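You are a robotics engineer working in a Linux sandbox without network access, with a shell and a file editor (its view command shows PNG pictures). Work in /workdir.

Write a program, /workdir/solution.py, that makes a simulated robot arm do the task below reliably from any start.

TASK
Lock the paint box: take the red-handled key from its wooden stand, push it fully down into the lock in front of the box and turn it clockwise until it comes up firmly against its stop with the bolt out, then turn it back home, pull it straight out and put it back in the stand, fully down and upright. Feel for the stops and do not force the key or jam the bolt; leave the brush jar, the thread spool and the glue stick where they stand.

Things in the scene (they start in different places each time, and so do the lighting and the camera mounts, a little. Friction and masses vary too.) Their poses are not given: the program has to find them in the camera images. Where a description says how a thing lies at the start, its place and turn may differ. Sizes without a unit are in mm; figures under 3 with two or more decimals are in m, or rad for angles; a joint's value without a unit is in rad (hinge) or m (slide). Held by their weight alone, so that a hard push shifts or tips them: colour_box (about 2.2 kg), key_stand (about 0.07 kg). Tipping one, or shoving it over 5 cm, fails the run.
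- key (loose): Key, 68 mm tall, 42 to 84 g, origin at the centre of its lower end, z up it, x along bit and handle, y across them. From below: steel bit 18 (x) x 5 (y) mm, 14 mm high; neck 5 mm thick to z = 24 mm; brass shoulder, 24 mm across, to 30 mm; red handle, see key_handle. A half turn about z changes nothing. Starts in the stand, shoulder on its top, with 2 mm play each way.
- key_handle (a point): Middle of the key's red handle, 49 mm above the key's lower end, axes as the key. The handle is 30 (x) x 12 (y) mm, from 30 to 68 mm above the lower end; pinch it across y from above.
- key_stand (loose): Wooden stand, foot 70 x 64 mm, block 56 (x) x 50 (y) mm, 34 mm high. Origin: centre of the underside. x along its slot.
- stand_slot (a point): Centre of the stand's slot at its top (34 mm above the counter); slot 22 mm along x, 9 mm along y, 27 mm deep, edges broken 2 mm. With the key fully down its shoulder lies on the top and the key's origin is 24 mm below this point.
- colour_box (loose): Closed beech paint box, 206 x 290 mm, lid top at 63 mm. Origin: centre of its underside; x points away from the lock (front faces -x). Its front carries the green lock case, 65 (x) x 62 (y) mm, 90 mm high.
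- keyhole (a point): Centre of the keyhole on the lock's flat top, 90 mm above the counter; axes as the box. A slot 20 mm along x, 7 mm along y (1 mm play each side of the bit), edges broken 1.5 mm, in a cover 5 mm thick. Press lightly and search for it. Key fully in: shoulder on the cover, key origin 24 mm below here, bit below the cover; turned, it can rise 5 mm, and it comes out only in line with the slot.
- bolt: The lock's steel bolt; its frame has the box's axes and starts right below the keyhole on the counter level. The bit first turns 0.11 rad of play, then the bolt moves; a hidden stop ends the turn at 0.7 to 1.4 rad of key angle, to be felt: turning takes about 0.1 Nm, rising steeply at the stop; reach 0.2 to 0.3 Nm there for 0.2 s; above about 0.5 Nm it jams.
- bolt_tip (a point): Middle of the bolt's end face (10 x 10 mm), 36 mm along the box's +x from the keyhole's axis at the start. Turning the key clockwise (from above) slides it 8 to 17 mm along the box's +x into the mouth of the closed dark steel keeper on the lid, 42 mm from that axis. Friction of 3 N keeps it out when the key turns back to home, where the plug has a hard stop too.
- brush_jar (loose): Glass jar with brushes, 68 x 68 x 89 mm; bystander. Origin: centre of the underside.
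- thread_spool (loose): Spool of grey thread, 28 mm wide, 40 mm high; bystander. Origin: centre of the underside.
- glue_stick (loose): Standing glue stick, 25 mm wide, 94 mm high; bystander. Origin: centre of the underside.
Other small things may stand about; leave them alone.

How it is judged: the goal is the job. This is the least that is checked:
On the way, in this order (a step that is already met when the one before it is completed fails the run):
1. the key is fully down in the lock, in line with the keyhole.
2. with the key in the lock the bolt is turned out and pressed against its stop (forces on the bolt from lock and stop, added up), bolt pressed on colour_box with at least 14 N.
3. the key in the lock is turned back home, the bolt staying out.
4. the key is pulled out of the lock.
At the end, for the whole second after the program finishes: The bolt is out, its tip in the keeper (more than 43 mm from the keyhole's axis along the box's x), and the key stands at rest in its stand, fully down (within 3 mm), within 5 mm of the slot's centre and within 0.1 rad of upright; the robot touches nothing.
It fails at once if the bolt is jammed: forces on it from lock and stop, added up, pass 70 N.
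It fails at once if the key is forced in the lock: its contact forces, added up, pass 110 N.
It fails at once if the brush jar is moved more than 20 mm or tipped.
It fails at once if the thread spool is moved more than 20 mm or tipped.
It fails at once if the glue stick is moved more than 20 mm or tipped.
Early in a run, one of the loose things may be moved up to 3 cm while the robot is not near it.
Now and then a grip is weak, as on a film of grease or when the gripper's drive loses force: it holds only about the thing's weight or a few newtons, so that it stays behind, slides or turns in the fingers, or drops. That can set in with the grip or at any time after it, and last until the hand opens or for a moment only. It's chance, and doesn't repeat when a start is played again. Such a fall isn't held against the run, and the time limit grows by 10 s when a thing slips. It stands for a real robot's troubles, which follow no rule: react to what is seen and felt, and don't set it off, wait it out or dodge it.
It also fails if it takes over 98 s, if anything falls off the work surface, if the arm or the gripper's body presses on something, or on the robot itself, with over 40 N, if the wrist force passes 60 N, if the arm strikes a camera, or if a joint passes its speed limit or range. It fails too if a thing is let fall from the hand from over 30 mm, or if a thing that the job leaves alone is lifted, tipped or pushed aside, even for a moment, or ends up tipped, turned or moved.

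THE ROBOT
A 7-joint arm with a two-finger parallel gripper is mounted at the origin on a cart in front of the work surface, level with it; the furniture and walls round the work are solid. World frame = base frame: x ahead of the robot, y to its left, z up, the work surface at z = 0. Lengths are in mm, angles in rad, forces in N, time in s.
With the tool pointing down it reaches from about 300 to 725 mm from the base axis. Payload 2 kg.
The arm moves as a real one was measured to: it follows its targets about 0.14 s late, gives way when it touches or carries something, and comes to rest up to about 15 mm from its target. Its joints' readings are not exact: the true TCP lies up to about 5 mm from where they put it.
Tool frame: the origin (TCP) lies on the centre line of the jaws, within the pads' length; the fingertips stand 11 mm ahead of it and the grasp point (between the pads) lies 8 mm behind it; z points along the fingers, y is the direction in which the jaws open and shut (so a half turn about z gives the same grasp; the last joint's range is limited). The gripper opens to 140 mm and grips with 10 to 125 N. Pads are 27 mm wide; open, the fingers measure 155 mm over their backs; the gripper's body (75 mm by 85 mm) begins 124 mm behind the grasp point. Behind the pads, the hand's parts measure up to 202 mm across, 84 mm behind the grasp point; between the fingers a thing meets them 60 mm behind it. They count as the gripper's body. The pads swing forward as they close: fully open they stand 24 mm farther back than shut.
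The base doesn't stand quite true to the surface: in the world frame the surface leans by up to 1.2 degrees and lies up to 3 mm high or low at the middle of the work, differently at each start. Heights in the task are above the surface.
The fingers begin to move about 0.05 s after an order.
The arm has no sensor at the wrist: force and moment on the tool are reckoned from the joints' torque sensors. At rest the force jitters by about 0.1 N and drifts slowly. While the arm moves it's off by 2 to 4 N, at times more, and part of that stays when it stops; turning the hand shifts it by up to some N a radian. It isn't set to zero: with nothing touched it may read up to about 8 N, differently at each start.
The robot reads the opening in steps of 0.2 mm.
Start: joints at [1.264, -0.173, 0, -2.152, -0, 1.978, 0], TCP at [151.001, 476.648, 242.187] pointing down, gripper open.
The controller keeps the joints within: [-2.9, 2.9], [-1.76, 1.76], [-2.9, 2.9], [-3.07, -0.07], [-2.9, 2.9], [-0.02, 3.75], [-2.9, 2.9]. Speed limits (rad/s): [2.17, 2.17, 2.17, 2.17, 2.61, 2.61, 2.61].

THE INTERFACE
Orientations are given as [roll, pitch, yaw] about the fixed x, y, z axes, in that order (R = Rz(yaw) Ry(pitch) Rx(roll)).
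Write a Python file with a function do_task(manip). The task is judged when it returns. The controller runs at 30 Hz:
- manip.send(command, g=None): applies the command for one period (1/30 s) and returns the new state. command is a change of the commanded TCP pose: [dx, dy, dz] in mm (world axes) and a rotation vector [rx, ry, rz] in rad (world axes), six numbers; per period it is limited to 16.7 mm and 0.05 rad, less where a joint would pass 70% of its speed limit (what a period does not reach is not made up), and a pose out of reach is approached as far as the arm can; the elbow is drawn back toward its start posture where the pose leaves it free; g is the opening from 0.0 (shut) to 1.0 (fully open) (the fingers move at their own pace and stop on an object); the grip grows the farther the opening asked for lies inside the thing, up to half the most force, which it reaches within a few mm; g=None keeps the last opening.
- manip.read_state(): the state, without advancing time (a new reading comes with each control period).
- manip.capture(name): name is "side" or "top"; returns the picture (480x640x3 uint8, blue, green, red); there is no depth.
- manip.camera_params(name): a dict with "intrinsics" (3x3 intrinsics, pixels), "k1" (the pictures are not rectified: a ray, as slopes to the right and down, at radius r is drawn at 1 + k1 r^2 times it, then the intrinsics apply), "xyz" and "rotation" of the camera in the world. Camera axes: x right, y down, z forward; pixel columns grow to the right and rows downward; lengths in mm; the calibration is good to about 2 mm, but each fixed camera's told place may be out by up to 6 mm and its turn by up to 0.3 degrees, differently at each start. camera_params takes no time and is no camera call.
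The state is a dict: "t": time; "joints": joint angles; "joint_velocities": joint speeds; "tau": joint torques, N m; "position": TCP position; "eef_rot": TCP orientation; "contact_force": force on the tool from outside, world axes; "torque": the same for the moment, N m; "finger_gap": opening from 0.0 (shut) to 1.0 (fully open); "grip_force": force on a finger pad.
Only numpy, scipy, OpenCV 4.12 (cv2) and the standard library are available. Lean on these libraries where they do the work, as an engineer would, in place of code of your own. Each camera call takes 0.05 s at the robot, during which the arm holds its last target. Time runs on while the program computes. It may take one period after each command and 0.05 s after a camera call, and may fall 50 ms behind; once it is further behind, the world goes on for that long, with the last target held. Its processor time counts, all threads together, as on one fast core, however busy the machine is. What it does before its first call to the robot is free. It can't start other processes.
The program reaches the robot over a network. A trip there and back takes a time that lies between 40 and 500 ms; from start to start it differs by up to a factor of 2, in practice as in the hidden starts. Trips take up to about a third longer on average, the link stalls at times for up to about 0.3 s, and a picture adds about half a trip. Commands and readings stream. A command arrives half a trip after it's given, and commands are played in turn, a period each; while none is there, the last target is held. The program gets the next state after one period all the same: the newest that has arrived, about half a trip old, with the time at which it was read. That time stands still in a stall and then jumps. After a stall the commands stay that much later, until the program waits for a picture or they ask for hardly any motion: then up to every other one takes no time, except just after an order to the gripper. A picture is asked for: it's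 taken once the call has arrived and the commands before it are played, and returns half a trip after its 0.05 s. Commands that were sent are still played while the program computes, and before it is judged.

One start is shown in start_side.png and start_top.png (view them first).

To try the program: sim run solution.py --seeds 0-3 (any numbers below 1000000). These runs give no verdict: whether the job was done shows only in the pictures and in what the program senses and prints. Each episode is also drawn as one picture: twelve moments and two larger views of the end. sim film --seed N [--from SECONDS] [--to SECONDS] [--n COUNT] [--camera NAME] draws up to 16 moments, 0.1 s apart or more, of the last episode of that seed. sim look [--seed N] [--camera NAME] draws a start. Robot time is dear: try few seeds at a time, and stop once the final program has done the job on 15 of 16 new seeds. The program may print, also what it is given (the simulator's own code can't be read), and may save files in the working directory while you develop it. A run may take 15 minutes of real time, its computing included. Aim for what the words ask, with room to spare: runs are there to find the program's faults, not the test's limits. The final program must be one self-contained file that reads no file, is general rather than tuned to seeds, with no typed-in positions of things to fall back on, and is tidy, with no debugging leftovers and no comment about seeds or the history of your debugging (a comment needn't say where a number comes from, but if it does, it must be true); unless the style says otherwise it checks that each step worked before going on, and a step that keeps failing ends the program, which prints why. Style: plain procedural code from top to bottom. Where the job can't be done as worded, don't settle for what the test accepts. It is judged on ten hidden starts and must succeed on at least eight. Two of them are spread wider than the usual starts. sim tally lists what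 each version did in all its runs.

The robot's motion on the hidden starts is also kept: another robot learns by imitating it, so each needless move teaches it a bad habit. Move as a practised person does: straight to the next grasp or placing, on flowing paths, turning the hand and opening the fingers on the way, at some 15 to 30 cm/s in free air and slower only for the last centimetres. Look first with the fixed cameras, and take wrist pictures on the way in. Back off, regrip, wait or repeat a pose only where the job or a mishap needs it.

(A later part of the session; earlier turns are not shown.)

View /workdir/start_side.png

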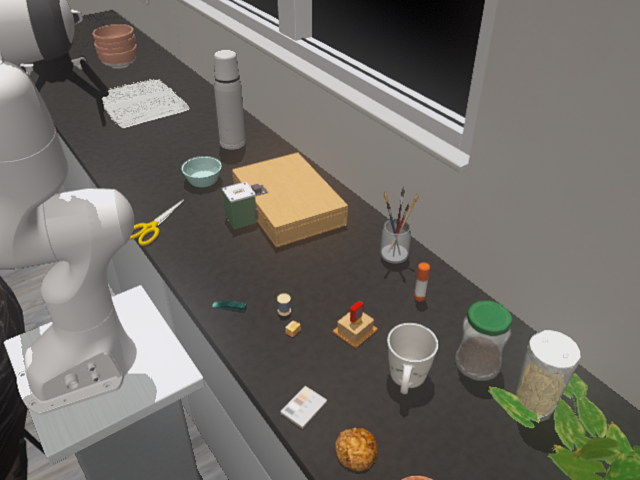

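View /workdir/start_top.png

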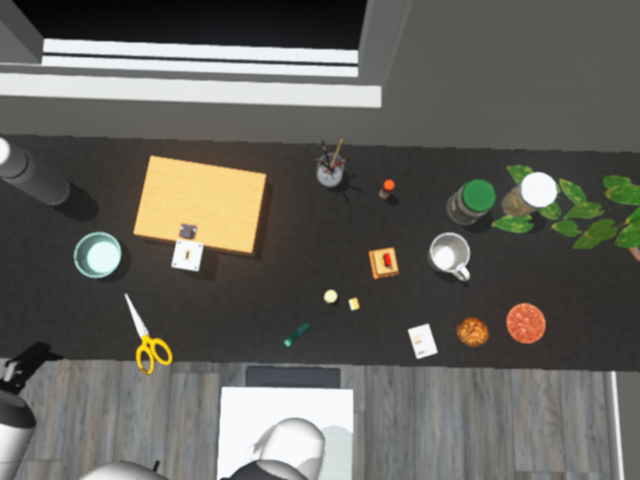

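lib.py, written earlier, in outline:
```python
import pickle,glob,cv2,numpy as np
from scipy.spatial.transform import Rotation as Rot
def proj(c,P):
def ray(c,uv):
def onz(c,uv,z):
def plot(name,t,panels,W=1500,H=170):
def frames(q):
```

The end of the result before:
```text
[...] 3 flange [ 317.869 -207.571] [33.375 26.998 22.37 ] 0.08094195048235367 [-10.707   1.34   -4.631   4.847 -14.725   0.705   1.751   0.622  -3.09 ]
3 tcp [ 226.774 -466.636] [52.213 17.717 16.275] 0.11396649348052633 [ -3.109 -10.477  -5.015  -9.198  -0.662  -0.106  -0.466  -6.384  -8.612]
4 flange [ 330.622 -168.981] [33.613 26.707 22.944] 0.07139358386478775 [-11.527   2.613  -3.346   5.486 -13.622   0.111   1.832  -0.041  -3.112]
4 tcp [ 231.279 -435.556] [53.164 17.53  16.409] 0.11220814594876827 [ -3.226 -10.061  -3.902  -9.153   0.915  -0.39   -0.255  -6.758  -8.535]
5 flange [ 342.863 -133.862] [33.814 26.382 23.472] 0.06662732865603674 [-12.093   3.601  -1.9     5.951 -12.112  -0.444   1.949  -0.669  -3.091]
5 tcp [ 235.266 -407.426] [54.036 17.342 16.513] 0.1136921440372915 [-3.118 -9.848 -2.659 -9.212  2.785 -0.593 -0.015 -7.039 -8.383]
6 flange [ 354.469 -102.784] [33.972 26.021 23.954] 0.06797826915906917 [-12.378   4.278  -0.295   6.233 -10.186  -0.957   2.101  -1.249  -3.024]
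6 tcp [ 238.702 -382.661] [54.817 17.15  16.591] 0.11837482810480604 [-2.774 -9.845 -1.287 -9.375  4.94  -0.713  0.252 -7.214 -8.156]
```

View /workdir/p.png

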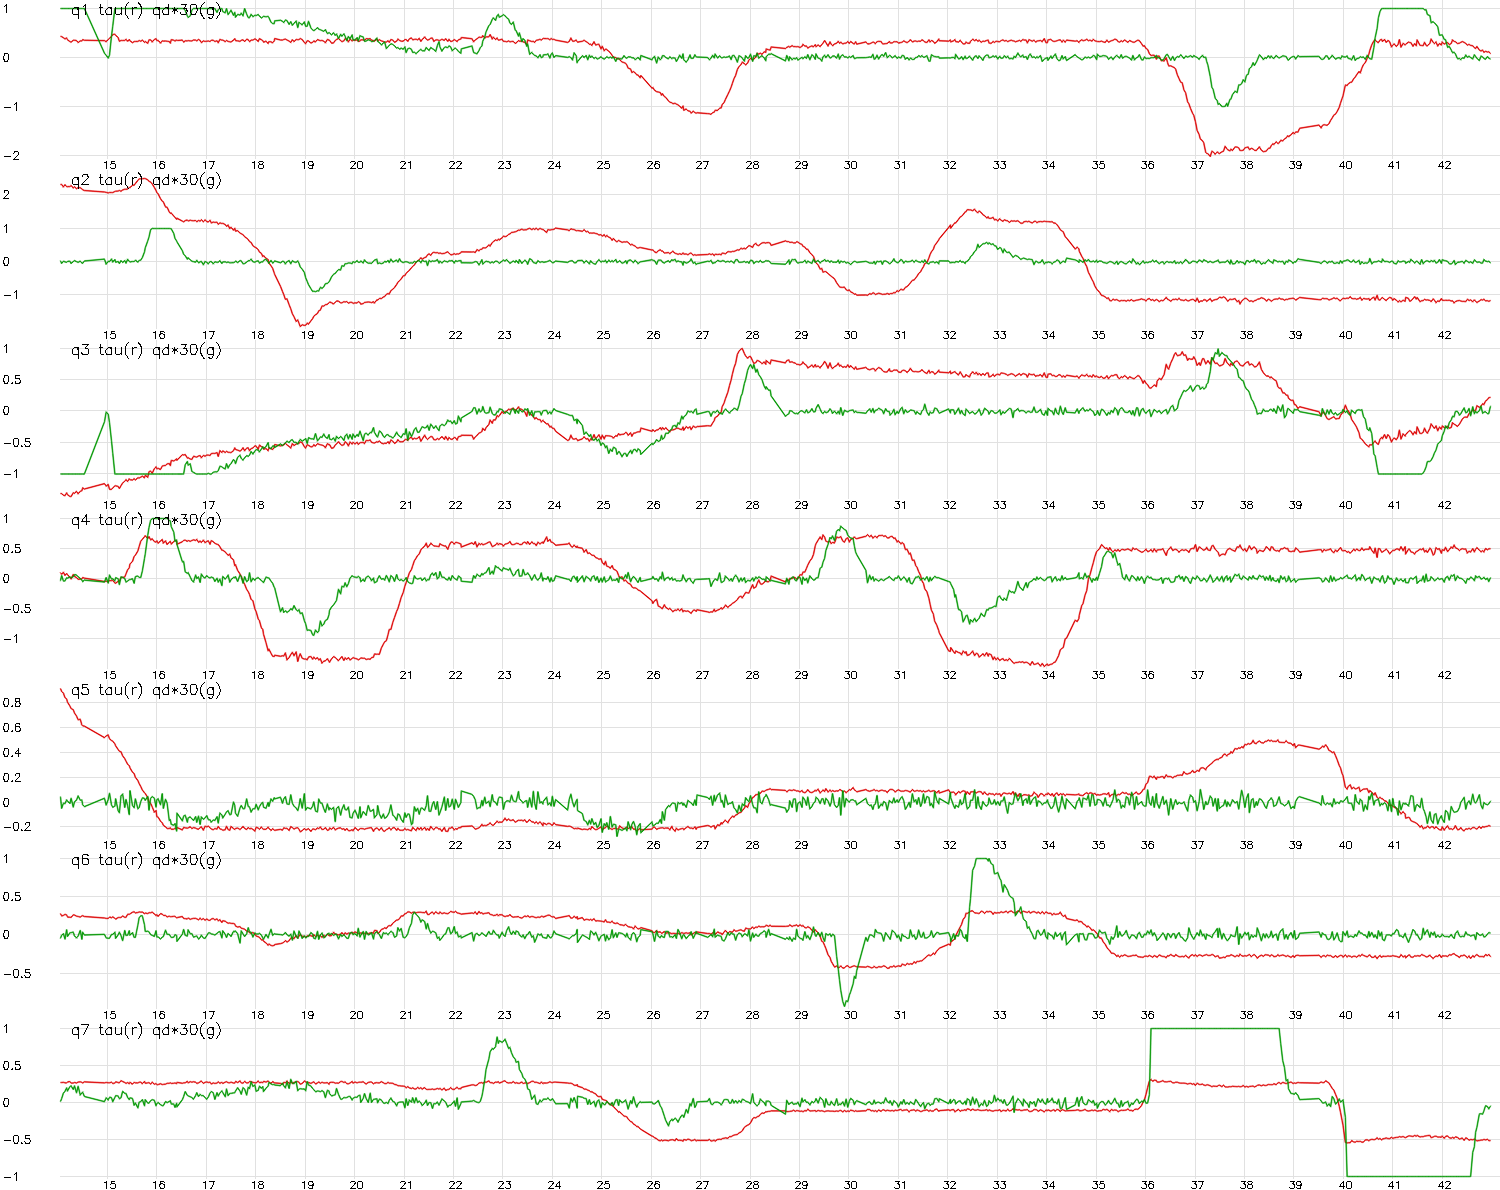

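```bash
cd /workdir; cat > per0.py <<'E'
from lib import *
from scipy.optimize import least_squares
from scipy.ndimage import map_coordinates
np.set_printoptions(precision=3,suppress=True,linewidth=160)
def place(pts,pose):
    c,s=np.cos(pose[3]),np.sin(pose[3]);return pts@np.array([[c,s,0],[-s,c,0],[0,0,1]])+pose[:3]
def block(lx,ly,z0,z1): return np.array([[x*lx/2,y*ly/2,z] for z in (z0,z1) for x,y in((1,1),(-1,1),(-1,-1),(1,-1))])
def fit_outline(f,cam,pts,pose,reach=(4,2,2)):
    pose=np.array(pose,float)
    for R in reach:
        uv=proj(cam,place(pts,pose));h=cv2.convexHull(uv.astype(np.float32),returnPoints=False).ravel()
        S=[];N=[]
        for a,b in zip(h,np.roll(h,-1)):
            d=uv[b]-uv[a];L=np.hypot(*d)
            if L<6: continue
            w=np.linspace(2/L,1-2/L,int(min(L,30)))[:,None];S.append(pts[a]+w*(pts[b]-pts[a]));N+= [[d[1]/L,-d[0]/L]]*len(w)
        S=np.vstack(S);N=np.array(N);u=proj(cam,place(S,pose))
        o=np.arange(-R-1.5,R+1.51,.25);p=u[:,None]+o[:,None]*N[:,None]
        pr=map_coordinates(f,[p[...,1],p[...,0]],order=1,mode='nearest')
        g=pr[:,:-4]-pr[:,4:];oo=o[2:-2]
        k=np.argmax(g*(np.abs(oo)<=R),1);pk=g[np.arange(len(g)),k]
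        w=np.clip(g-.4*pk[:,None],0,None)*(np.abs(oo-oo[k][:,None])<=1.25)
        off=(w*oo).sum(1)/(w.sum(1)+1e-9);ok=pk>12;tg=u+off[:,None]*N
        res=lambda x:((proj(cam,place(S,np.array([x[0],x[1],pose[2],x[2]])))-tg)*N).sum(1)[ok]
        r=least_squares(res,pose[[0,1,3]],loss='cauchy',f_scale=.5,x_scale=[1,1,.02]);pose[[0,1,3]]=r.x
    return pose,np.mean(np.abs(r.fun)<.8)*ok.mean(),np.mean(r.fun)
def rect(img,cam,pose,W,s=6):
    a=np.arange(-W,W,1/s);X,Y=np.meshgrid(a,a);uv=proj(cam,place(np.stack([X,-Y,0*X],-1),pose)).astype(np.float32)
    return cv2.remap(img,uv[...,0],uv[...,1],cv2.INTER_CUBIC).astype(float)
if __name__=='__main__':
  acc=[[] for _ in range(4)]
  for d in D:
    im=d['top'].astype(np.float32);cam=d['top_p'];b,g,r=cv2.split(im)
    wood=((r-b>60)&(g>.68*r)&(r>g)).astype(np.uint8)
    n,l,st,ce=cv2.connectedComponentsWithStats(wood);k=1+np.argmax(st[1:,4])
    xy=onz(cam,np.argwhere(l==k)[:,::-1],63)[:,:2].astype(np.float32)
    c,(w,h),a=cv2.minAreaRect(xy);yaw=(np.radians(a)+np.pi/4)%(np.pi/2)-np.pi/4
    box,q,mr=fit_outline(r,cam,block(206,290,0,0)[:4],[*c,63,yaw])
    L0=np.r_[place(np.array([-135.5,0,27]),box),box[3]]
    L,q2,mr2=fit_outline(b,cam,block(65,62,0,0)[:4],L0,(5,2,2))
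    rel=place(L[:3]-box[:3],[0,0,0,-box[3]])
    sb=d['side'][...,0].astype(np.float32)
    L2,q3,mr3=fit_outline(sb,d['side_p'],block(65,62,0,0)[:4],L,(7,3,2))
    red=r-1.67*g+.67*b
    m=((r>100)&(g<0.3*r)&(red>80)).astype(np.uint8)
    n,l,st,ce=cv2.connectedComponentsWithStats(m); k=1+np.argmax(st[1:,4]); K=onz(cam,ce[k],72)
    pts=np.vstack([block(70,64,0,6),block(56,50,34,34)])
    S,q4,mr4=max((fit_outline(r-b,cam,pts,[K[0],K[1],0,y]) for y in (-.5,-.25,0,.25,.5)),key=lambda x:x[1])
    print(box,'%.2f %.2f'%(q,mr),rel,'%.3f %.2f %.2f'%(L[3]-box[3],q2,mr2),L2-L,'%.2f %.2f'%(q3,mr3),'\n      ',S,'%.2f %.2f'%(q4,mr4),K[:2]-S[:2])
    acc[0].append(rect(d['top'],cam,np.r_[L[:3],box[3]],60));acc[1].append(rect(d['side'],d['side_p'],np.r_[L2[:3],box[3]],60))
    acc[2].append(rect(d['top'],cam,S+[0,0,34,0],60));acc[3].append(rect(d['top'],cam,S+[0,0,6,0],60))
  a=[np.mean(x,0).clip(0,255).astype(np.uint8) for x in acc]
  for im in a:
    for v in range(0,720,60): im[v,::6]=(255,0,0);im[::6,v]=(255,0,0)
  cv2.imwrite('z.png',np.vstack([np.hstack(a[:2]),np.hstack(a[2:])]))
E
python3 per0.py
```

View /workdir/z.png

```text
[606.885  99.744  63.     -0.199] 0.50 -0.21 [-135.635   -0.854   27.   ] 0.001 0.50 -1.08 [-5.737  2.356  0.    -0.02 ] 0.63 -0.60 
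       [ 492.096 -268.245    0.       0.204] 1.00 -0.47 [-2.852  1.863]
[620.717 123.907  63.      0.177] 0.75 0.36 [-129.298    0.475   27.   ] -0.016 0.60 -0.61 [  3.551 -15.978   0.      0.007] 0.90 -0.43 
       [ 583.462 -222.226    0.      -0.085] 0.99 -0.39 [-1.885  1.524]
[619.911 226.258  63.     -0.166] 0.71 -0.30 [-136.817   -1.041   27.   ] 0.002 0.50 -1.00 [ 1.567 12.288  0.    -0.005] 0.53 -0.69 
       [ 432.096 -105.398    0.      -0.457] 0.95 -0.34 [-2.879 -1.929]
[603.686 180.263  63.      0.036] 0.89 0.03 [-136.712   -1.516   27.   ] 0.006 0.50 -0.91 [ 0.247 -4.277  0.    -0.026] 0.94 -0.42 
       [ 507.698 -267.927    0.      -0.343] 1.00 -0.33 [-3.799  1.471]
[611.567  83.229  63.     -0.172] 0.75 0.28 [-128.927   -0.521   27.   ] -0.014 0.50 -0.83 [ 0.316 -0.394  0.     0.001] 0.87 -0.42 
       [ 426.35  -231.961    0.      -0.314] 0.99 -0.51 [-0.006  2.348]
[581.988 157.324  63.     -0.094] 0.54 -0.00 [-133.906    1.443   27.   ] 0.008 0.50 -0.90 [ 1.377  6.214  0.    -0.013] 0.59 -0.66 
       [ 525.2   -281.299    0.      -0.457] 1.00 -0.31 [-2.673  2.748]
[627.06  145.885  63.     -0.048] 0.66 0.06 [-133.45    -0.412   27.   ] 0.001 0.50 -0.76 [ 9.226 10.601  0.    -0.036] 0.67 -0.48 
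       [ 488.137 -233.493    0.      -0.177] 1.00 -0.51 [-1.776  1.349]
[571.126 183.385  63.     -0.109] 0.71 -0.33 [-136.915   -0.89    27.   ] 0.003 0.50 -0.94 [-2.349  7.971  0.    -0.014] 0.53 -0.66 
       [ 480.444 -184.574    0.       0.309] 1.00 -0.37 [-2.876  0.749]
[538.155 194.738  63.      0.114] 0.52 -0.07 [-134.428   -0.528   27.   ] 0.002 0.50 -1.00 [ 1.229 -8.172  0.     0.004] 0.77 -0.53 
       [ 422.934 -272.438    0.      -0.108] 0.84 -0.54 [-2.966  2.499]
[648.988 201.032  63.      0.108] 0.75 0.33 [-129.124   -0.75    27.   ] -0.001 0.50 -0.75 [-17.915  -0.142   0.     -0.002] 0.95 -0.33 
       [ 416.505 -208.923    0.       0.404] 1.00 -0.44 [-2.046  1.529]
[594.367  36.968  63.     -0.144] 0.76 0.24 [-129.458    1.091   27.   ] -0.006 0.50 -0.82 [-1.585 11.395  0.    -0.02 ] 0.68 -0.61 
       [ 431.282 -174.018    0.       0.317] 1.00 -0.46 [-0.512  1.441]
[544.452  47.544  63.     -0.187] 0.75 0.38 [-130.965   -0.552   27.   ] -0.006 0.50 -0.68 [ 7.791  4.685  0.    -0.026] 0.75 -0.58 
       [ 446.743 -231.709    0.      -0.363] 1.00 -0.31 [-2.282  1.416]
[585.039 147.126  63.     -0.13 ] 0.80 0.04 [-135.789   -1.029   27.   ] 0.003 0.50 -0.82 [-8.031 -2.172  0.    -0.026] 0.84 -0.46 
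       [ 411.047 -180.561    0.      -0.395] 1.00 -0.45 [-2.049  2.92 ]
[610.091 108.618  63.     -0.099] 0.60 0.08 [-133.977   -1.242   27.   ] 0.008 0.50 -0.96 [-5.127 -0.601  0.    -0.027] 0.67 -0.51 
       [ 473.051 -121.253    0.      -0.5  ] 1.00 -0.34 [0.031 1.713]
```

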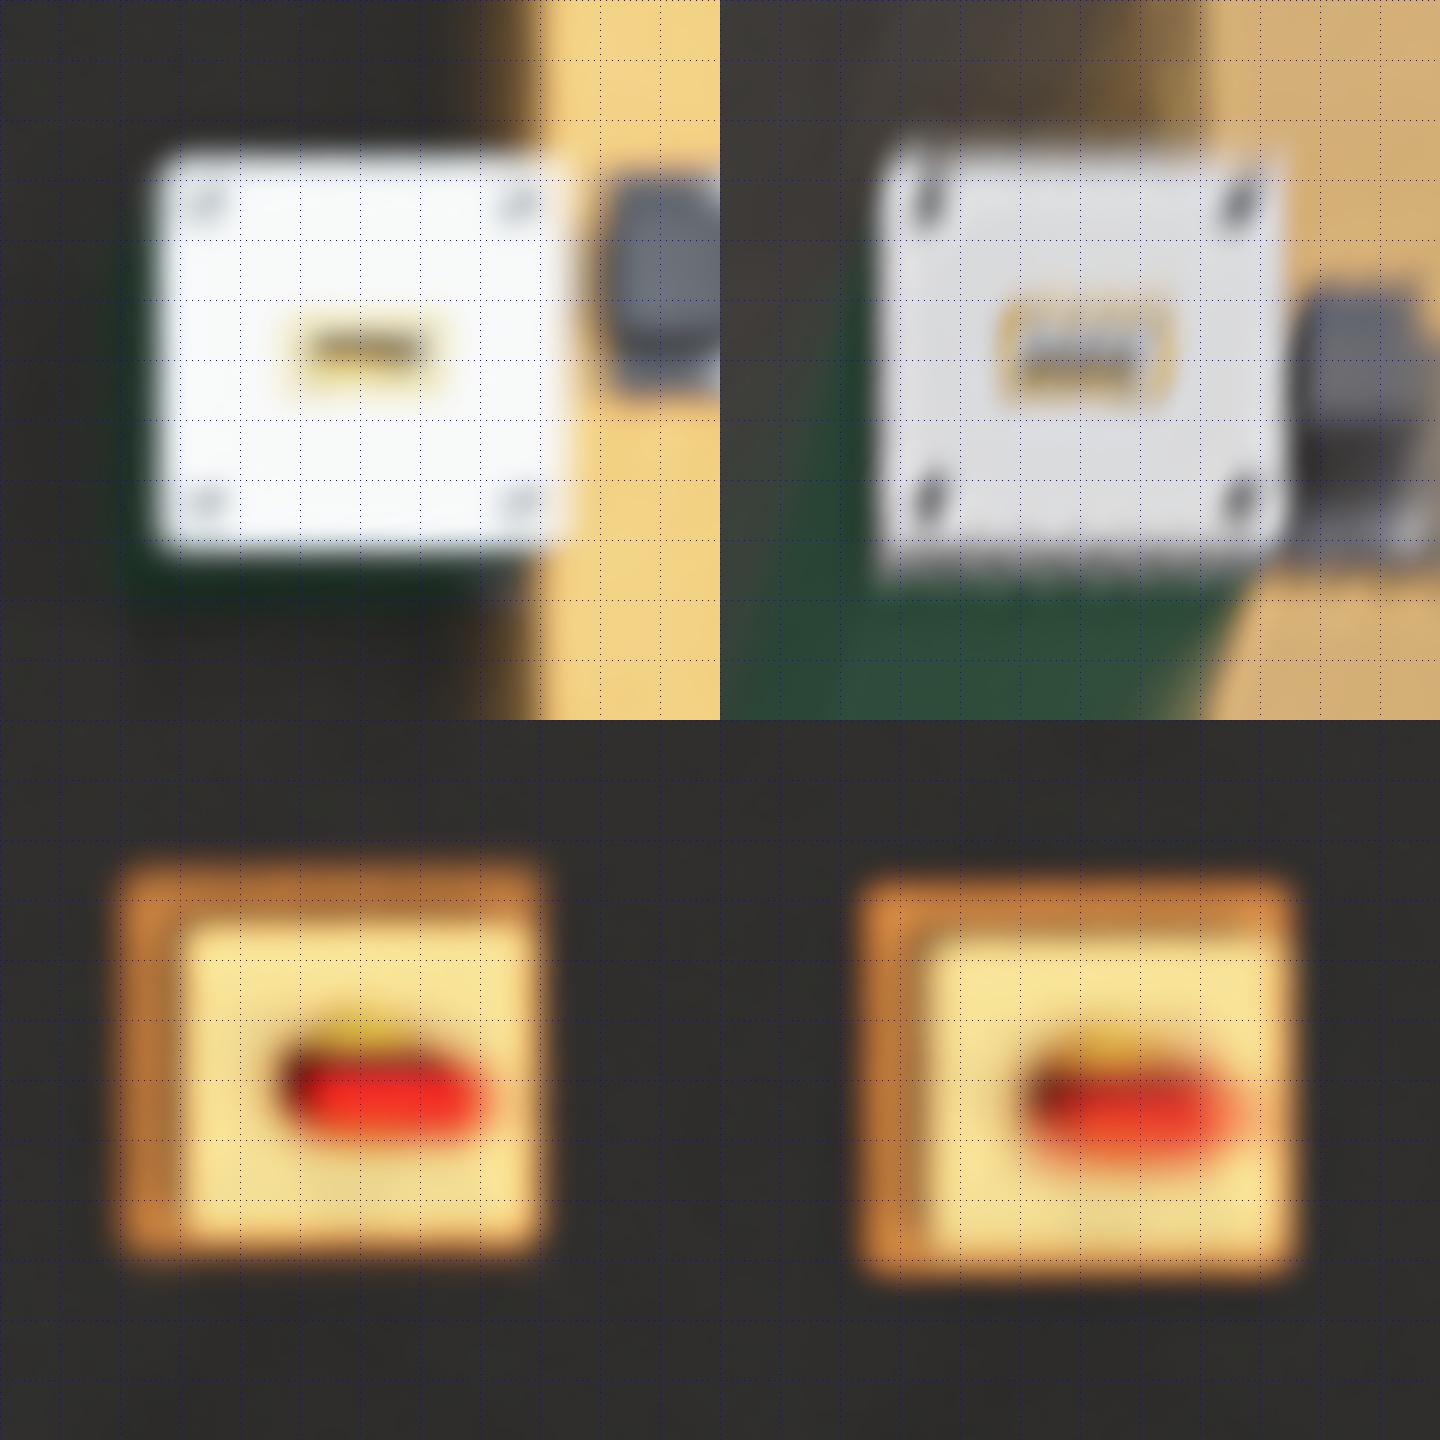

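```bash
cd /workdir; cat > vis.py <<'E'
import cv2
import numpy as np
from scipy.ndimage import map_coordinates
from scipy.optimize import least_squares
from scipy.spatial.transform import Rotation

def camera(params):
    return dict(params, R=Rotation.from_euler("xyz", params["rotation"]).as_matrix())

def project(cam, points):
    local = (points - cam["xyz"]) @ cam["R"]
    slope = local[..., :2] / local[..., 2:]
    slope = slope * (1 + cam["k1"] * (slope ** 2).sum(-1, keepdims=True))
    return slope * np.diag(cam["intrinsics"])[:2] + cam["intrinsics"][:2, 2]

def back_project(cam, pixels, height):
    pixels = np.asarray(pixels, float)
    slope = cv2.undistortPoints(pixels.reshape(-1, 1, 2), cam["intrinsics"], np.array([cam["k1"], 0, 0, 0]))
    rays = np.c_[slope.reshape(-1, 2), np.ones(len(slope))] @ cam["R"].T
    points = cam["xyz"] + rays * (height - cam["xyz"][2]) / rays[:, 2:]
    return points.reshape(*pixels.shape[:-1], 3)

def block(size_x, size_y, low, high, y=0.0):
    return np.array([[sx * size_x / 2, y + sy * size_y / 2, z] for z in (low, high)
                     for sx, sy in ((1, 1), (-1, 1), (-1, -1), (1, -1))])

def rot_z(a):
    return np.array([[np.cos(a), -np.sin(a), 0], [np.sin(a), np.cos(a), 0], [0, 0, 1]])

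def place(points, pose):
    return points @ rot_z(pose[3]).T + pose[:3]

def outline(cam, parts, pose):
    points, normals = [], []
    for part in parts:
        pixels = project(cam, place(part, pose))
        hull = cv2.convexHull(pixels.astype(np.float32), returnPoints=False).ravel()
        for a, b in zip(hull, np.roll(hull, -1)):
            du, dv = pixels[b] - pixels[a]
            length = np.hypot(du, dv)
            if length > 4:
                share = np.linspace(1.5 / length, 1 - 1.5 / length, int(min(length - 1, 24)))[:, None]
                points.append(part[a] + share * (part[b] - part[a]))
                normals += [[dv / length, -du / length]] * len(share)
    return np.vstack(points), np.array(normals)

def sample(feature, pixels):
    return map_coordinates(feature, [pixels[..., 1], pixels[..., 0]], order=1, mode="nearest")

def fit_outline(feature, cam, parts, pose, search, contrast, turn=True):
    pose = np.array(pose, float)
    points, normals = outline(cam, parts, pose)
    shifts = np.mgrid[-search:search + 1, -search:search + 1].reshape(2, -1).T
    pixels = project(cam, place(points[::2], pose)) + shifts[:, None]
    step = sample(feature, pixels - normals[::2]) - sample(feature, pixels + normals[::2])
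    best = shifts[np.argmax(step.clip(-contrast, 4 * contrast).sum(1))]
    pose[:3] = back_project(cam, project(cam, pose[:3]) + best, pose[2])
    along = np.arange(-3.5, 3.6, 0.25)
    mid = along[2:-2]
    for _ in range(3):
        points, normals = outline(cam, parts, pose)
        pixels = project(cam, place(points, pose))
        profile = sample(feature, pixels[:, None] + along[:, None] * normals[:, None])
        fall = profile[:, :-4] - profile[:, 4:]
        peak = np.argmax(fall * (np.abs(mid) <= 2), 1)
        height = fall[np.arange(len(fall)), peak]
        weight = (fall - 0.4 * height[:, None]).clip(1e-9) * (np.abs(mid - mid[peak, None]) <= 1.25)
        edges = pixels + normals * ((weight * mid).sum(1) / weight.sum(1))[:, None]
        seen = height > contrast

        def misfit(x):
            model = project(cam, place(points, pose + [x[0], x[1], 0, x[2] * turn]))
            return np.r_[(((model - edges) * normals).sum(1) + x[3])[seen], 0.01 * x[:3], x[3]]

        fit = least_squares(misfit, np.zeros(4), loss="cauchy", f_scale=0.4, x_scale=[1, 1, 0.03, 0.4], ftol=1e-3)
        pose += [fit.x[0], fit.x[1], 0, fit.x[2] * turn]
    return pose, np.sum(np.abs(fit.fun[:-4]) < 0.7) / len(points)

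def redness(image):
    return image.astype(np.float32) @ np.float32([0.67, -1.67, 1.0])
E
cat > v1.py <<'E'
from lib import *
from vis import *
log,pics,cams,K,L=pickle.load(open('data/e1.pkl','rb'));cam=camera(cams['side'])
out=[]
for tag,top,side,s in pics[1:]:
    f=-np.log(side.max(2).astype(np.float32)+5)
    gap=s['finger_gap']*140
    TH=12
    parts=[block(27,TH,-10,35,y=sg*(gap/2+TH/2)) for sg in(1,-1)]
    pose=np.r_[s['position'],s['eef_rot'][2]]
    p,q=fit_outline(f,cam,parts,pose,7,.12,False);print(tag,p-pose,q)
    u,v=project(cam,pose[:3]).astype(int);Z=8
    im=cv2.resize((np.log(side[v-35:v+30,u-28:u+28]+5.)-2.6).clip(0,3)*85,None,fx=Z,fy=Z,interpolation=cv2.INTER_NEAREST).astype(np.uint8)
    for pt in project(cam,place(outline(cam,parts,p)[0],p)): cv2.circle(im,tuple(((pt-[u-28,v-35]+.5)*Z).astype(int)),1,(0,255,0),-1)
    out.append(im)
cv2.imwrite('z.png',np.vstack([np.hstack(out[:3]),np.hstack(out[3:])]))
E
python3 v1.py
```

View /workdir/z.png

```text
above [-6.28937875e+00 -2.70694391e+00  1.42108547e-14  0.00000000e+00] 0.41935483870967744
down [-1.98668445e+00  1.82037512e+00 -4.26325641e-14  0.00000000e+00] 0.3706896551724138
grip [-6.82882338e+00 -1.49441171e+00 -2.84217094e-14  0.00000000e+00] 0.358974358974359
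lift [2.19358391e+00 1.12820923e+00 5.68434189e-14 0.00000000e+00] 0.203125
lock [-4.15602647e+00 -4.38979612e+00 -2.84217094e-14  0.00000000e+00] 0.4329896907216495
turn [-3.58034680e+00 -6.63085607e+00  2.84217094e-14  0.00000000e+00] 0.5
```

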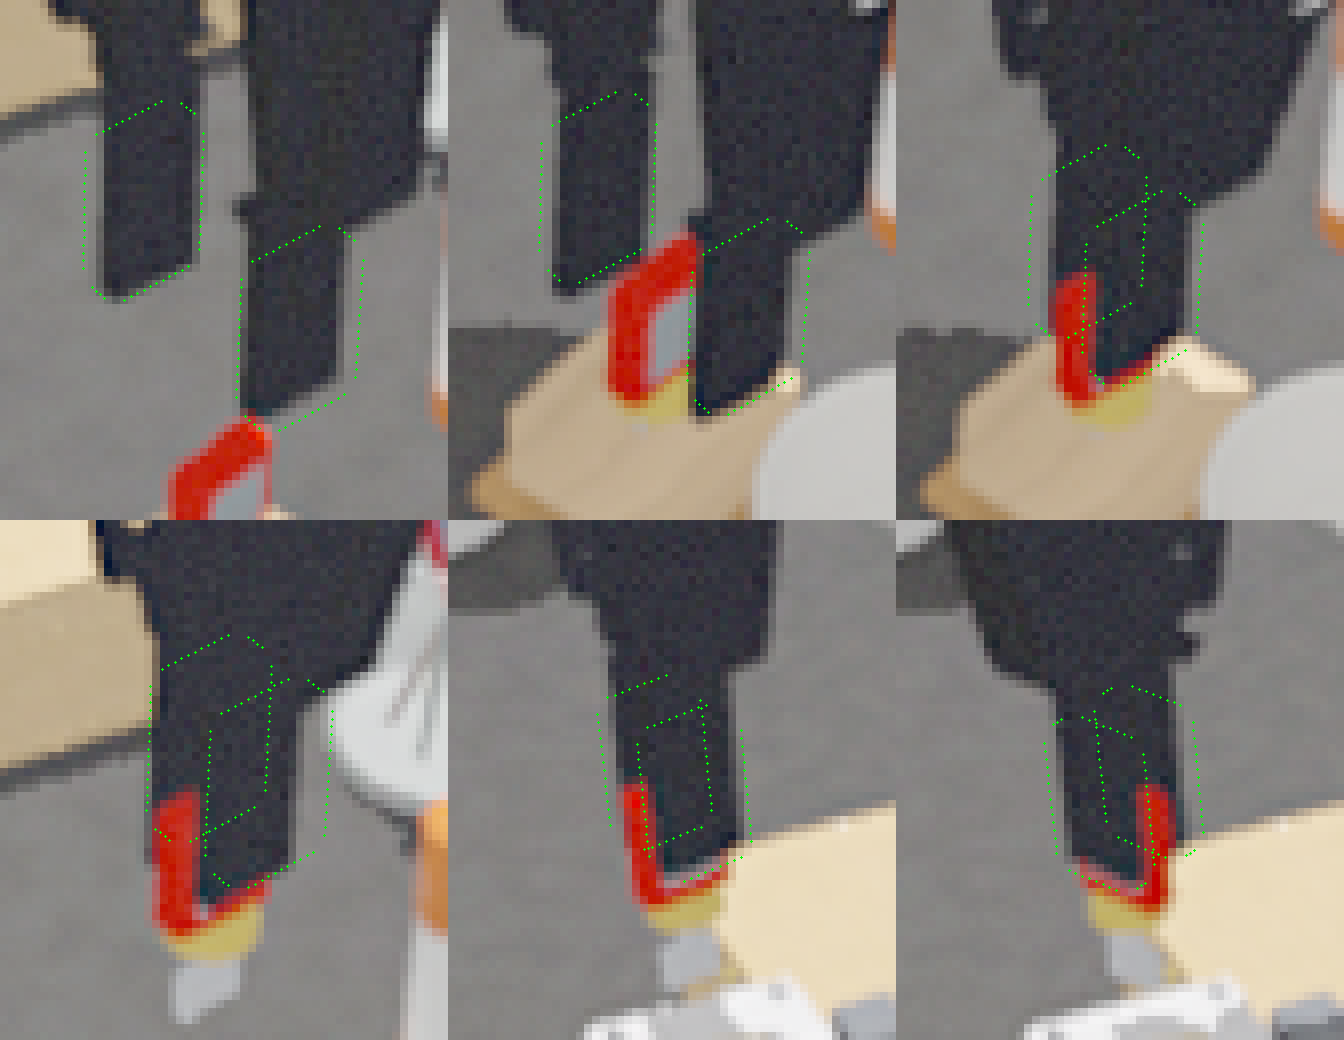

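```bash
cd /workdir; cat >> vis.py <<'E'

HANDLE = block(30, 12, 30, 68)
GEO = dict(w=22, lo=36, hi=60, th=6.5, blur=.45, cut=2.0)
FINE = 6

def draw_handle(cam, origin, turn, corner, size, finger=None):
    """The red faces of the handle, one per channel, as the camera sees them"""
    canvas = np.zeros((size * FINE, size * FINE, 3), np.uint8)
    eye = (cam["xyz"] - origin) @ turn
    near_x, near_y = np.sign(eye[:2])

    def paint(points, colour):
        pixels = (project(cam, points) - corner + 0.5) * FINE - 0.5
        cv2.fillConvexPoly(canvas, cv2.convexHull(np.int32(pixels * 16)), colour, cv2.LINE_AA, 4)

    handle = origin + HANDLE @ turn.T
    paint(handle, (255, 0, 0))
    paint(handle[HANDLE[:, 0] * near_x > 0], (0, 255, 0))
    paint(handle[4:], (0, 0, 255))
    paint(origin + block(GEO['w'], 0, GEO['lo'], GEO['hi'], 6 * near_y) @ turn.T, (0, 0, 0))
    if finger is not None:
        paint(finger, (0, 0, 0))
    small = cv2.resize(canvas.astype(np.float32), (size, size), interpolation=cv2.INTER_AREA)
    return cv2.GaussianBlur(small, (5, 5), GEO['blur']).reshape(-1, 3) / 255
E
cat > v2.py <<'E'
from lib import *
from vis import *
import vis,time
from per0 import rect
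np.set_printoptions(precision=2,suppress=True,linewidth=160)
acc=[];show=[]
for d in D:
    ct,cs=camera(d['top_p']),camera(d['side_p'])
    im=d['top'].astype(np.float32);b,g,r=cv2.split(im);red=redness(im)
    m=((r>100)&(g<0.3*r)&(red>80)).astype(np.uint8)
    n,l,st,ce=cv2.connectedComponentsWithStats(m); k=1+np.argmax(st[1:,4]); K=back_project(ct,ce[k],70)
    pts=np.vstack([block(70,64,0,6),block(56,50,34,34)])
    S,q=max((fit_outline(r-b,ct,[pts],[K[0],K[1],0,y],3,15) for y in (-.5,0,.5)),key=lambda x:x[1])
    res=[]
    for cam,img,bl in((ct,d['top'],.8),(cs,d['side'],.45)):
        GEO['blur']=bl
        red=redness(img).clip(0);o=np.r_[S[:2],10];size=36
        corner=np.round(project(cam,o+[0,0,49])).astype(int)-size//2
        patch=red[corner[1]:corner[1]+size,corner[0]:corner[0]+size]
        t=draw_handle(cam,o,rot_z(S[3]),corner,size).sum(1).reshape(size,size)
        sc=cv2.matchTemplate(np.pad(patch,8),t,cv2.TM_CCORR);v,u=np.unravel_index(sc.argmax(),sc.shape)
        o=back_project(cam,project(cam,o)+[u-8,v-8],10)
        def mis(x):
            A=draw_handle(cam,o+[x[0]-100,x[1]-100,0],rot_z(S[3]+(x[2]-100)*.05),corner,size)
            a=np.linalg.lstsq(A,patch.ravel())[0];mis.a=a;return A@a-patch.ravel()
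        t0=time.time();f=least_squares(mis,[100,100,100.],diff_step=.004,loss='soft_l1',f_scale=15,ftol=1e-3);mis(f.x)
        o=o+[f.x[0]-100,f.x[1]-100,0];print(o[:2]-S[:2],'%.3f'%((f.x[2]-100)*.05),mis.a,'%.1f %.3f'%(np.std(f.fun),time.time()-t0),end=' | ')
        show.append(np.hstack([patch,patch+f.fun.reshape(size,size),128+2*f.fun.reshape(size,size)]))
    a=np.arange(-25,25,1/12);X,Z=np.meshgrid(a,a);uv=project(cs,place(np.stack([X,-6+0*X,49-Z],-1),np.r_[o,S[3]])).astype(np.float32)
    acc.append(cv2.remap(d['side'],uv[...,0],uv[...,1],cv2.INTER_CUBIC))
    print(S,q)
im=np.mean(acc,0).astype(np.uint8)
for v in range(0,600,60): im[v,::4]=(255,0,0);im[::4,v]=(255,0,0)
s=np.vstack([np.hstack(show[i:i+2]) for i in range(0,10,2)]).clip(0,255).astype(np.uint8)
s=cv2.cvtColor(cv2.resize(s,(720,600),interpolation=cv2.INTER_NEAREST),cv2.COLOR_GRAY2BGR)
cv2.imwrite('z.png',np.hstack([im,s]))
E
python3 v2.py
```

View /workdir/z.png

```text
[-3.11  2.5 ] -0.048 [  1.62  -3.36 189.53] 11.3 0.020 | [-9.73 -0.67] 0.043 [ 36.92  87.38 192.48] 13.1 0.025 | [ 492.14 -268.26    0.      0.23] 0.9895833333333334
[-1.3   1.16] -0.048 [-129.4    39.46  184.43] 10.7 0.013 | [  3.38 -16.69] 0.109 [ 61.68  99.56 214.92] 17.5 0.024 | [ 584.02 -222.06    0.     -0.09] 1.0
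[-3.42 -1.31] 0.001 [-605.26   -5.48  168.97] 10.6 0.012 | [-2.69  4.82] -0.036 [ 82.23 -52.44 165.91] 15.6 0.016 | [ 431.96 -105.81    0.     -0.45] 0.9583333333333334
[-2.87  1.39] -0.044 [-267.4    28.03  175.13] 11.0 0.013 | [-5.19 -2.47] 0.050 [ 58.75  32.73 197.43] 14.9 0.019 | [ 508.06 -268.      0.     -0.34] 1.0
[-0.3   2.65] -0.007 [-122.42   -7.68  174.24] 11.4 0.010 | [ 5.16 -1.43] 0.017 [ 58.68  22.22 184.22] 14.2 0.023 | [ 426.46 -232.08    0.     -0.33] 1.0
[-1.79  2.21] -0.132 [-2159.23    44.82   186.36] 10.2 0.012 | [-3.12 -2.16] 0.007 [ 55.65  25.95 229.97] 17.0 0.017 | [ 525.61 -281.42    0.     -0.46] 1.0
[-1.38  1.14] 0.002 [-146.98    9.56  160.23] 10.3 0.006 | [6.23 7.06] 0.085 [ 40.06  98.12 208.16] 15.9 0.026 | [ 488.32 -233.2     0.     -0.17] 1.0
[-3.31  0.4 ] -0.020 [-24.44 -31.19 180.01] 11.0 0.012 | [-6.99  0.18] 0.065 [ 23.28  75.34 219.12] 11.4 0.012 | [ 480.43 -184.55    0.      0.32] 1.0
[-2.79  3.53] -0.067 [-49.76 -23.16 173.3 ] 12.2 0.008 | [ 1.06 -5.64] 0.052 [ 39.6   92.66 191.98] 16.6 0.016 | [ 422.41 -272.62    0.     -0.13] 1.0
[-2.48  1.61] -0.057 [-20.42 -61.75 170.6 ] 10.5 0.008 | [-12.34   1.91] 0.016 [ 15.61  65.44 166.65] 9.6 0.012 | [ 416.58 -208.86    0.      0.41] 1.0
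[-1.48  1.11] -0.012 [-25.07 -50.87 169.9 ] 12.2 0.009 | [0.64 6.63] 0.040 [ 22.91  70.32 119.79] 8.8 0.021 | [ 431.28 -173.87    0.      0.34] 1.0
[-1.67  1.88] -0.012 [-175.68   24.76  172.16] 10.0 0.017 | [10.89  6.68] 0.094 [ 91.45  23.   117.24] 12.4 0.012 | [ 446.77 -231.85    0.     -0.37] 1.0
[-1.71  3.1 ] -0.062 [-584.79    4.33  165.5 ] 11.7 0.008 | [-6.66  0.53] 0.063 [ 50.23   6.03 196.62] 13.2 0.016 | [ 411.1  -180.49    0.     -0.39] 1.0
[-0.13  1.04] 0.046 [-811.96   21.53  178.83] 9.0 0.013 | [-6.19 -1.31] 0.020 [ 83.24  19.74 211.6 ] 17.5 0.017 | [ 473.08 -121.25    0.     -0.5 ] 1.0
```

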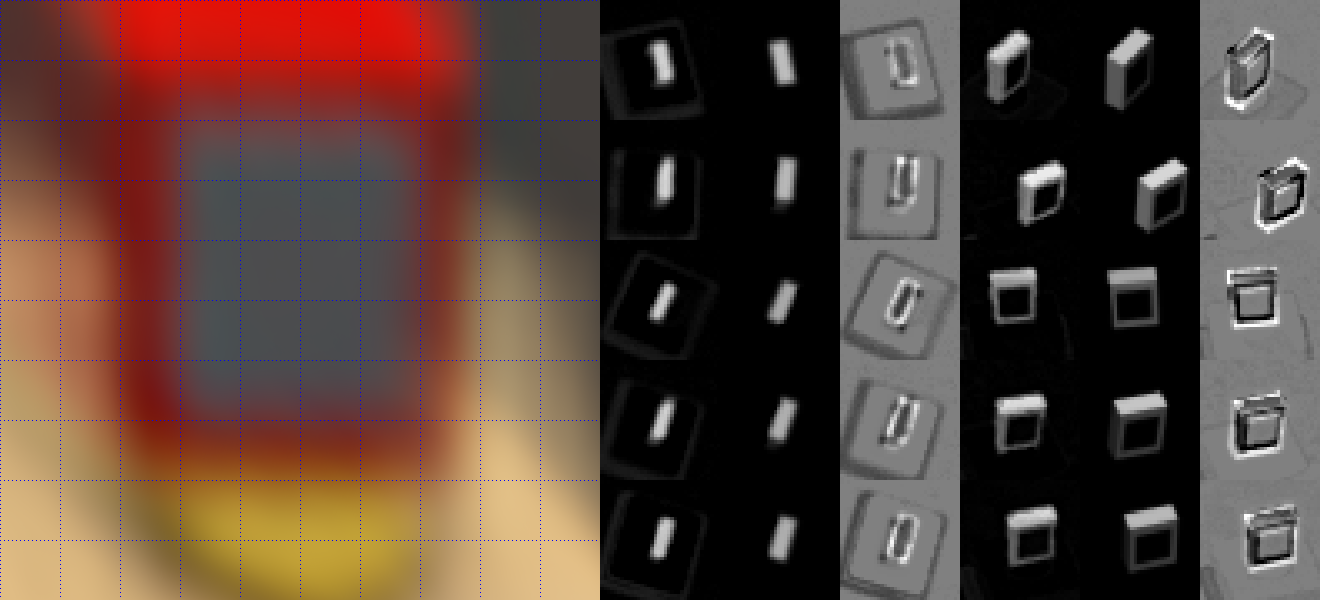

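```bash
cd /workdir; cat > v3.py <<'E'
from lib import *
from vis import *
np.set_printoptions(precision=2,suppress=True,linewidth=160)
FINE=10
def draw(cam,origin,turn,corner,size,G):
    sx,sy,lo,cx,cy,ch,iw,il,ih,blur=G
    canvas=np.zeros((size*FINE,size*FINE,3),np.uint8)
    eye=(cam["xyz"]-origin)@turn;nx,ny=np.sign(eye[:2])
    def paint(p,c):
        px=(project(cam,origin+p@turn.T)-corner+.5)*FINE-.5
        cv2.fillConvexPoly(canvas,cv2.convexHull(np.int32(px*16)),c,cv2.LINE_8,4)
    body=block(sx,sy,lo,68-ch);cap=np.vstack([body[4:],block(sx-2*cx,sy-2*cy,68,68)])
    paint(body,(255,0,0));paint(body[body[:,0]*nx>0],(0,255,0));paint(cap,(0,0,255));paint(block(iw,0,il,ih,sy/2*ny),(0,0,0))
    s=cv2.resize(canvas.astype(np.float32),(size,size),interpolation=cv2.INTER_AREA)
    return cv2.GaussianBlur(s,(5,5),blur).reshape(-1,3)/255
items=[]
for d in D:
    ct,cs=camera(d['top_p']),camera(d['side_p'])
    im=d['top'].astype(np.float32);b,g,r=cv2.split(im);red=redness(im)
    m=((r>100)&(g<0.3*r)&(red>80)).astype(np.uint8)
    n,l,st,ce=cv2.connectedComponentsWithStats(m); k=1+np.argmax(st[1:,4]); K=back_project(ct,ce[k],70)
    pts=np.vstack([block(70,64,0,6),block(56,50,34,34)])
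    S,q=max((fit_outline(r-b,ct,[pts],[K[0],K[1],0,y],3,15) for y in (-.5,0,.5)),key=lambda x:x[1])
    red=redness(d['side']).clip(0);o=np.r_[S[:2],10];size=30
    for _ in range(2):
        corner=np.round(project(cs,o+[0,0,49])).astype(int)-size//2
        patch=red[corner[1]:corner[1]+size,corner[0]:corner[0]+size]
        t=draw(cs,o,rot_z(S[3]),corner,size,[30,12,30,2,2,3,21,36,60,.4]).sum(1).reshape(size,size)
        sc=cv2.matchTemplate(np.pad(patch,8),t,cv2.TM_CCORR);v,u=np.unravel_index(sc.argmax(),sc.shape)
        o=back_project(cs,project(cs,o)+[u-8,v-8],10)
    items.append((cs,o,S[3],corner,patch,d['side'][corner[1]:corner[1]+size,corner[0]:corner[0]+size]))
def res(x):
    G=x[:10]*[1,1,1,1,1,1,1,1,1,.1];out=[]
    for i,(cs,o,yaw,corner,patch,_) in enumerate(items):
        p=x[10+3*i:13+3*i];A=draw(cs,o+[p[0],p[1],0],rot_z(yaw+p[2]*.05),corner,30,G)
        out.append(A@np.linalg.lstsq(A,patch.ravel())[0]-patch.ravel())
    return np.concatenate(out)
def jac(x):
    Jm=np.zeros((900*len(items),len(x)))
    for k in range(10):
        e=np.zeros(len(x));e[k]=.4;Jm[:,k]=(res(x+e)-res(x-e))/.8
    for k in range(3):
        e=np.zeros(len(x));e[10+k::3]=.4;dd=(res(x+e)-res(x-e))/.8
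        for i in range(len(items)): Jm[900*i:900*i+900,10+3*i+k]=dd[900*i:900*i+900]
    return Jm
x=np.r_[30,12,31,2,2,3,21,36,60,4,np.zeros(3*len(items))]
f=least_squares(res,x,jac,max_nfev=25);print(f.x[:10],np.std(f.fun),f.x[12::3]*.05)
R=f.fun.reshape(-1,30,30)
rows=[np.hstack([it[5]]+[np.repeat(a.clip(0,255).astype(np.uint8)[...,None],3,2) for a in(it[4],it[4]+r,128+3*r)]) for it,r in zip(items,R)]
cv2.imwrite('z.png',cv2.resize(np.vstack([np.hstack(rows[i:i+2]) for i in (0,2,4,6)]),None,fx=6,fy=6,interpolation=cv2.INTER_NEAREST))
E
python3 v3.py
```

View /workdir/z.png

```text
[26.62 10.13 34.41 -1.22 -0.82  0.85 19.87 38.73 62.86  6.18] 6.9437037 [-0.02  0.   -0.02  0.02  0.02 -0.01  0.02  0.01  0.   -0.02 -0.02  0.02  0.04  0.03]
```

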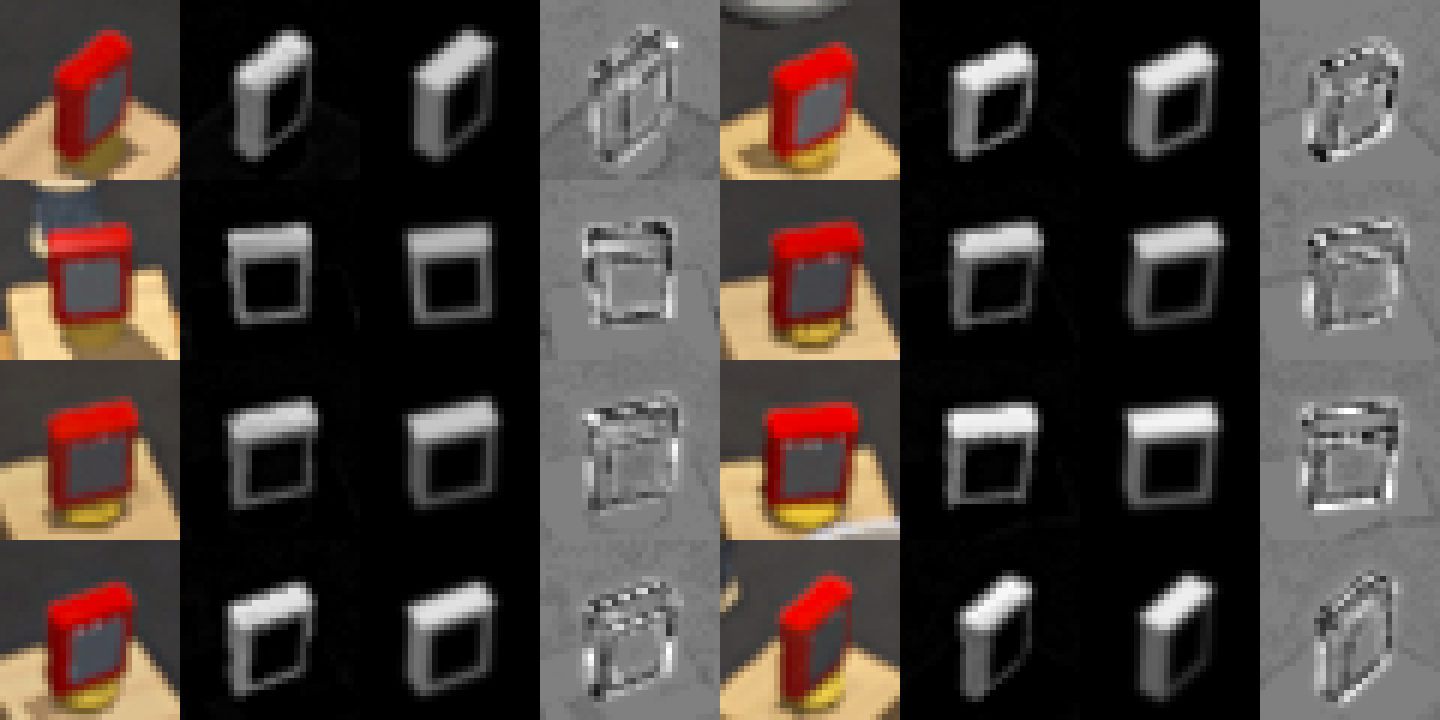

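```bash
cd /workdir; cat > mysim.py <<'E'
from lib import *
KQ=np.array([40,30,50,25,35,25,10.]);KX=np.array([400,400,400,15,15,15.]);DQ=np.array([4,6,5,5,3,2,1.]);DX=np.array([37,37,37,2,2,2.])
def fk(q):
    T=frames(q)[-1];return T[:3,3]+.34*T[:3,2],T[:3,:3]
class Sim:
    def __init__(s,q0,fs=1,delay=2,load=3.,seed=0):
        s.q=q0.copy();s.qc=q0.copy();s.q0=np.array([1.264,-.173,0,-2.152,0,1.978,0]);s.v=np.zeros(7);s.t=0
        s.f=np.array([1.15,1.2,.6,.97,.55,.36,.39])*fs;s.cq=[(np.zeros(6))]*(delay//2+1);s.load=load
        s.pc,s.Rc=fk(q0);s.sq=[s.state()]*(delay-delay//2);s.floor=-1e9;s.Fz=0
    def state(s):
        p,R=fk(s.q);return dict(t=s.t,joints=s.q.copy(),position=p*1e3,eef_rot=Rot.from_matrix(R).as_euler('xyz'))
    def read_state(s): return s.sq[-1]
    def send(s,c,g=None):
        s.cq.append(np.array(c));c=s.cq.pop(0)
        s.pc=s.pc+c[:3]/1e3;s.Rc=Rot.from_rotvec(c[3:]).as_matrix()@s.Rc
        for it in range(2):
            p,R=fk(s.qc);J=jac(s.qc,p);Ji=np.linalg.pinv(J)
            s.qc=s.qc+Ji@np.r_[s.pc-p,Rot.from_matrix(s.Rc@R.T).as_rotvec()]+(it==0)*(np.eye(7)-Ji@J)@(s.q0-s.qc)*0
            if it==0:
                n=np.linalg.svd(J)[2][-1];s.qc=s.qc-n*n[2]*s.qc[2]*.024
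        F=frames(s.q);fl=F[-1][:3,3]+.107*F[-1][:3,2];Jf=jac(s.q,fl)
        M=np.eye(7)*.1
        for k,m,p in((2,3.2,F[2][:3,3]),(3,3.6,F[3][:3,3]),(4,1.2,(F[3][:3,3]+F[4][:3,3])/2),(5,1.7,F[5][:3,3]),(6,2.,fl+.04*F[-1][:3,2])):
            j=jac(s.q,p)[:3].copy();j[:,k+1:]=0;M+=m*j.T@j
        K=np.diag(KQ)+Jf.T@np.diag(KX)@Jf;Dm=np.diag(DQ)+Jf.T@np.diag(DX)@Jf;h=1/120
        A=M+h*Dm+h*h*K
        for _ in range(4):
            b=M@s.v+h*(K@(s.qc-s.q)-Jf[2]*s.load);v=s.v.copy()
            for it in range(12):
                for i in range(7):
                    r=b[i]-A[i]@v+A[i,i]*v[i];v[i]=np.sign(r)*max(abs(r)-h*s.f[i],0)/A[i,i]
            s.v=v;s.q=s.q+h*v
        s.t+=1/30;s.sq.append(s.state());return s.sq.pop(0)
if __name__=='__main__':
    log,*_=pickle.load(open('data/e1.pkl','rb'));C=np.array([c for c,s in log]);P=np.array([s['position'] for c,s in log])
    m=Sim(log[0][1]['joints'],load=2.5);prev=C[0];o=[]
    for c in C: d=c-prev;prev=c;o.append(m.send([*d[:3],0,0,d[3]])['position'])
    o=np.array(o);t=np.arange(len(C))/30
    plot('p.png',t,[(n,np.c_[(P-C[:,:3])[:,i],(o-C[:,:3])[:,i]].clip(-15,15)) for i,n in enumerate('xyz')],H=250)
E
time python3 mysim.py
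```

View /workdir/p.png

```text

real	0m4.401s
user	0m4.741s
sys	0m0.146s
```

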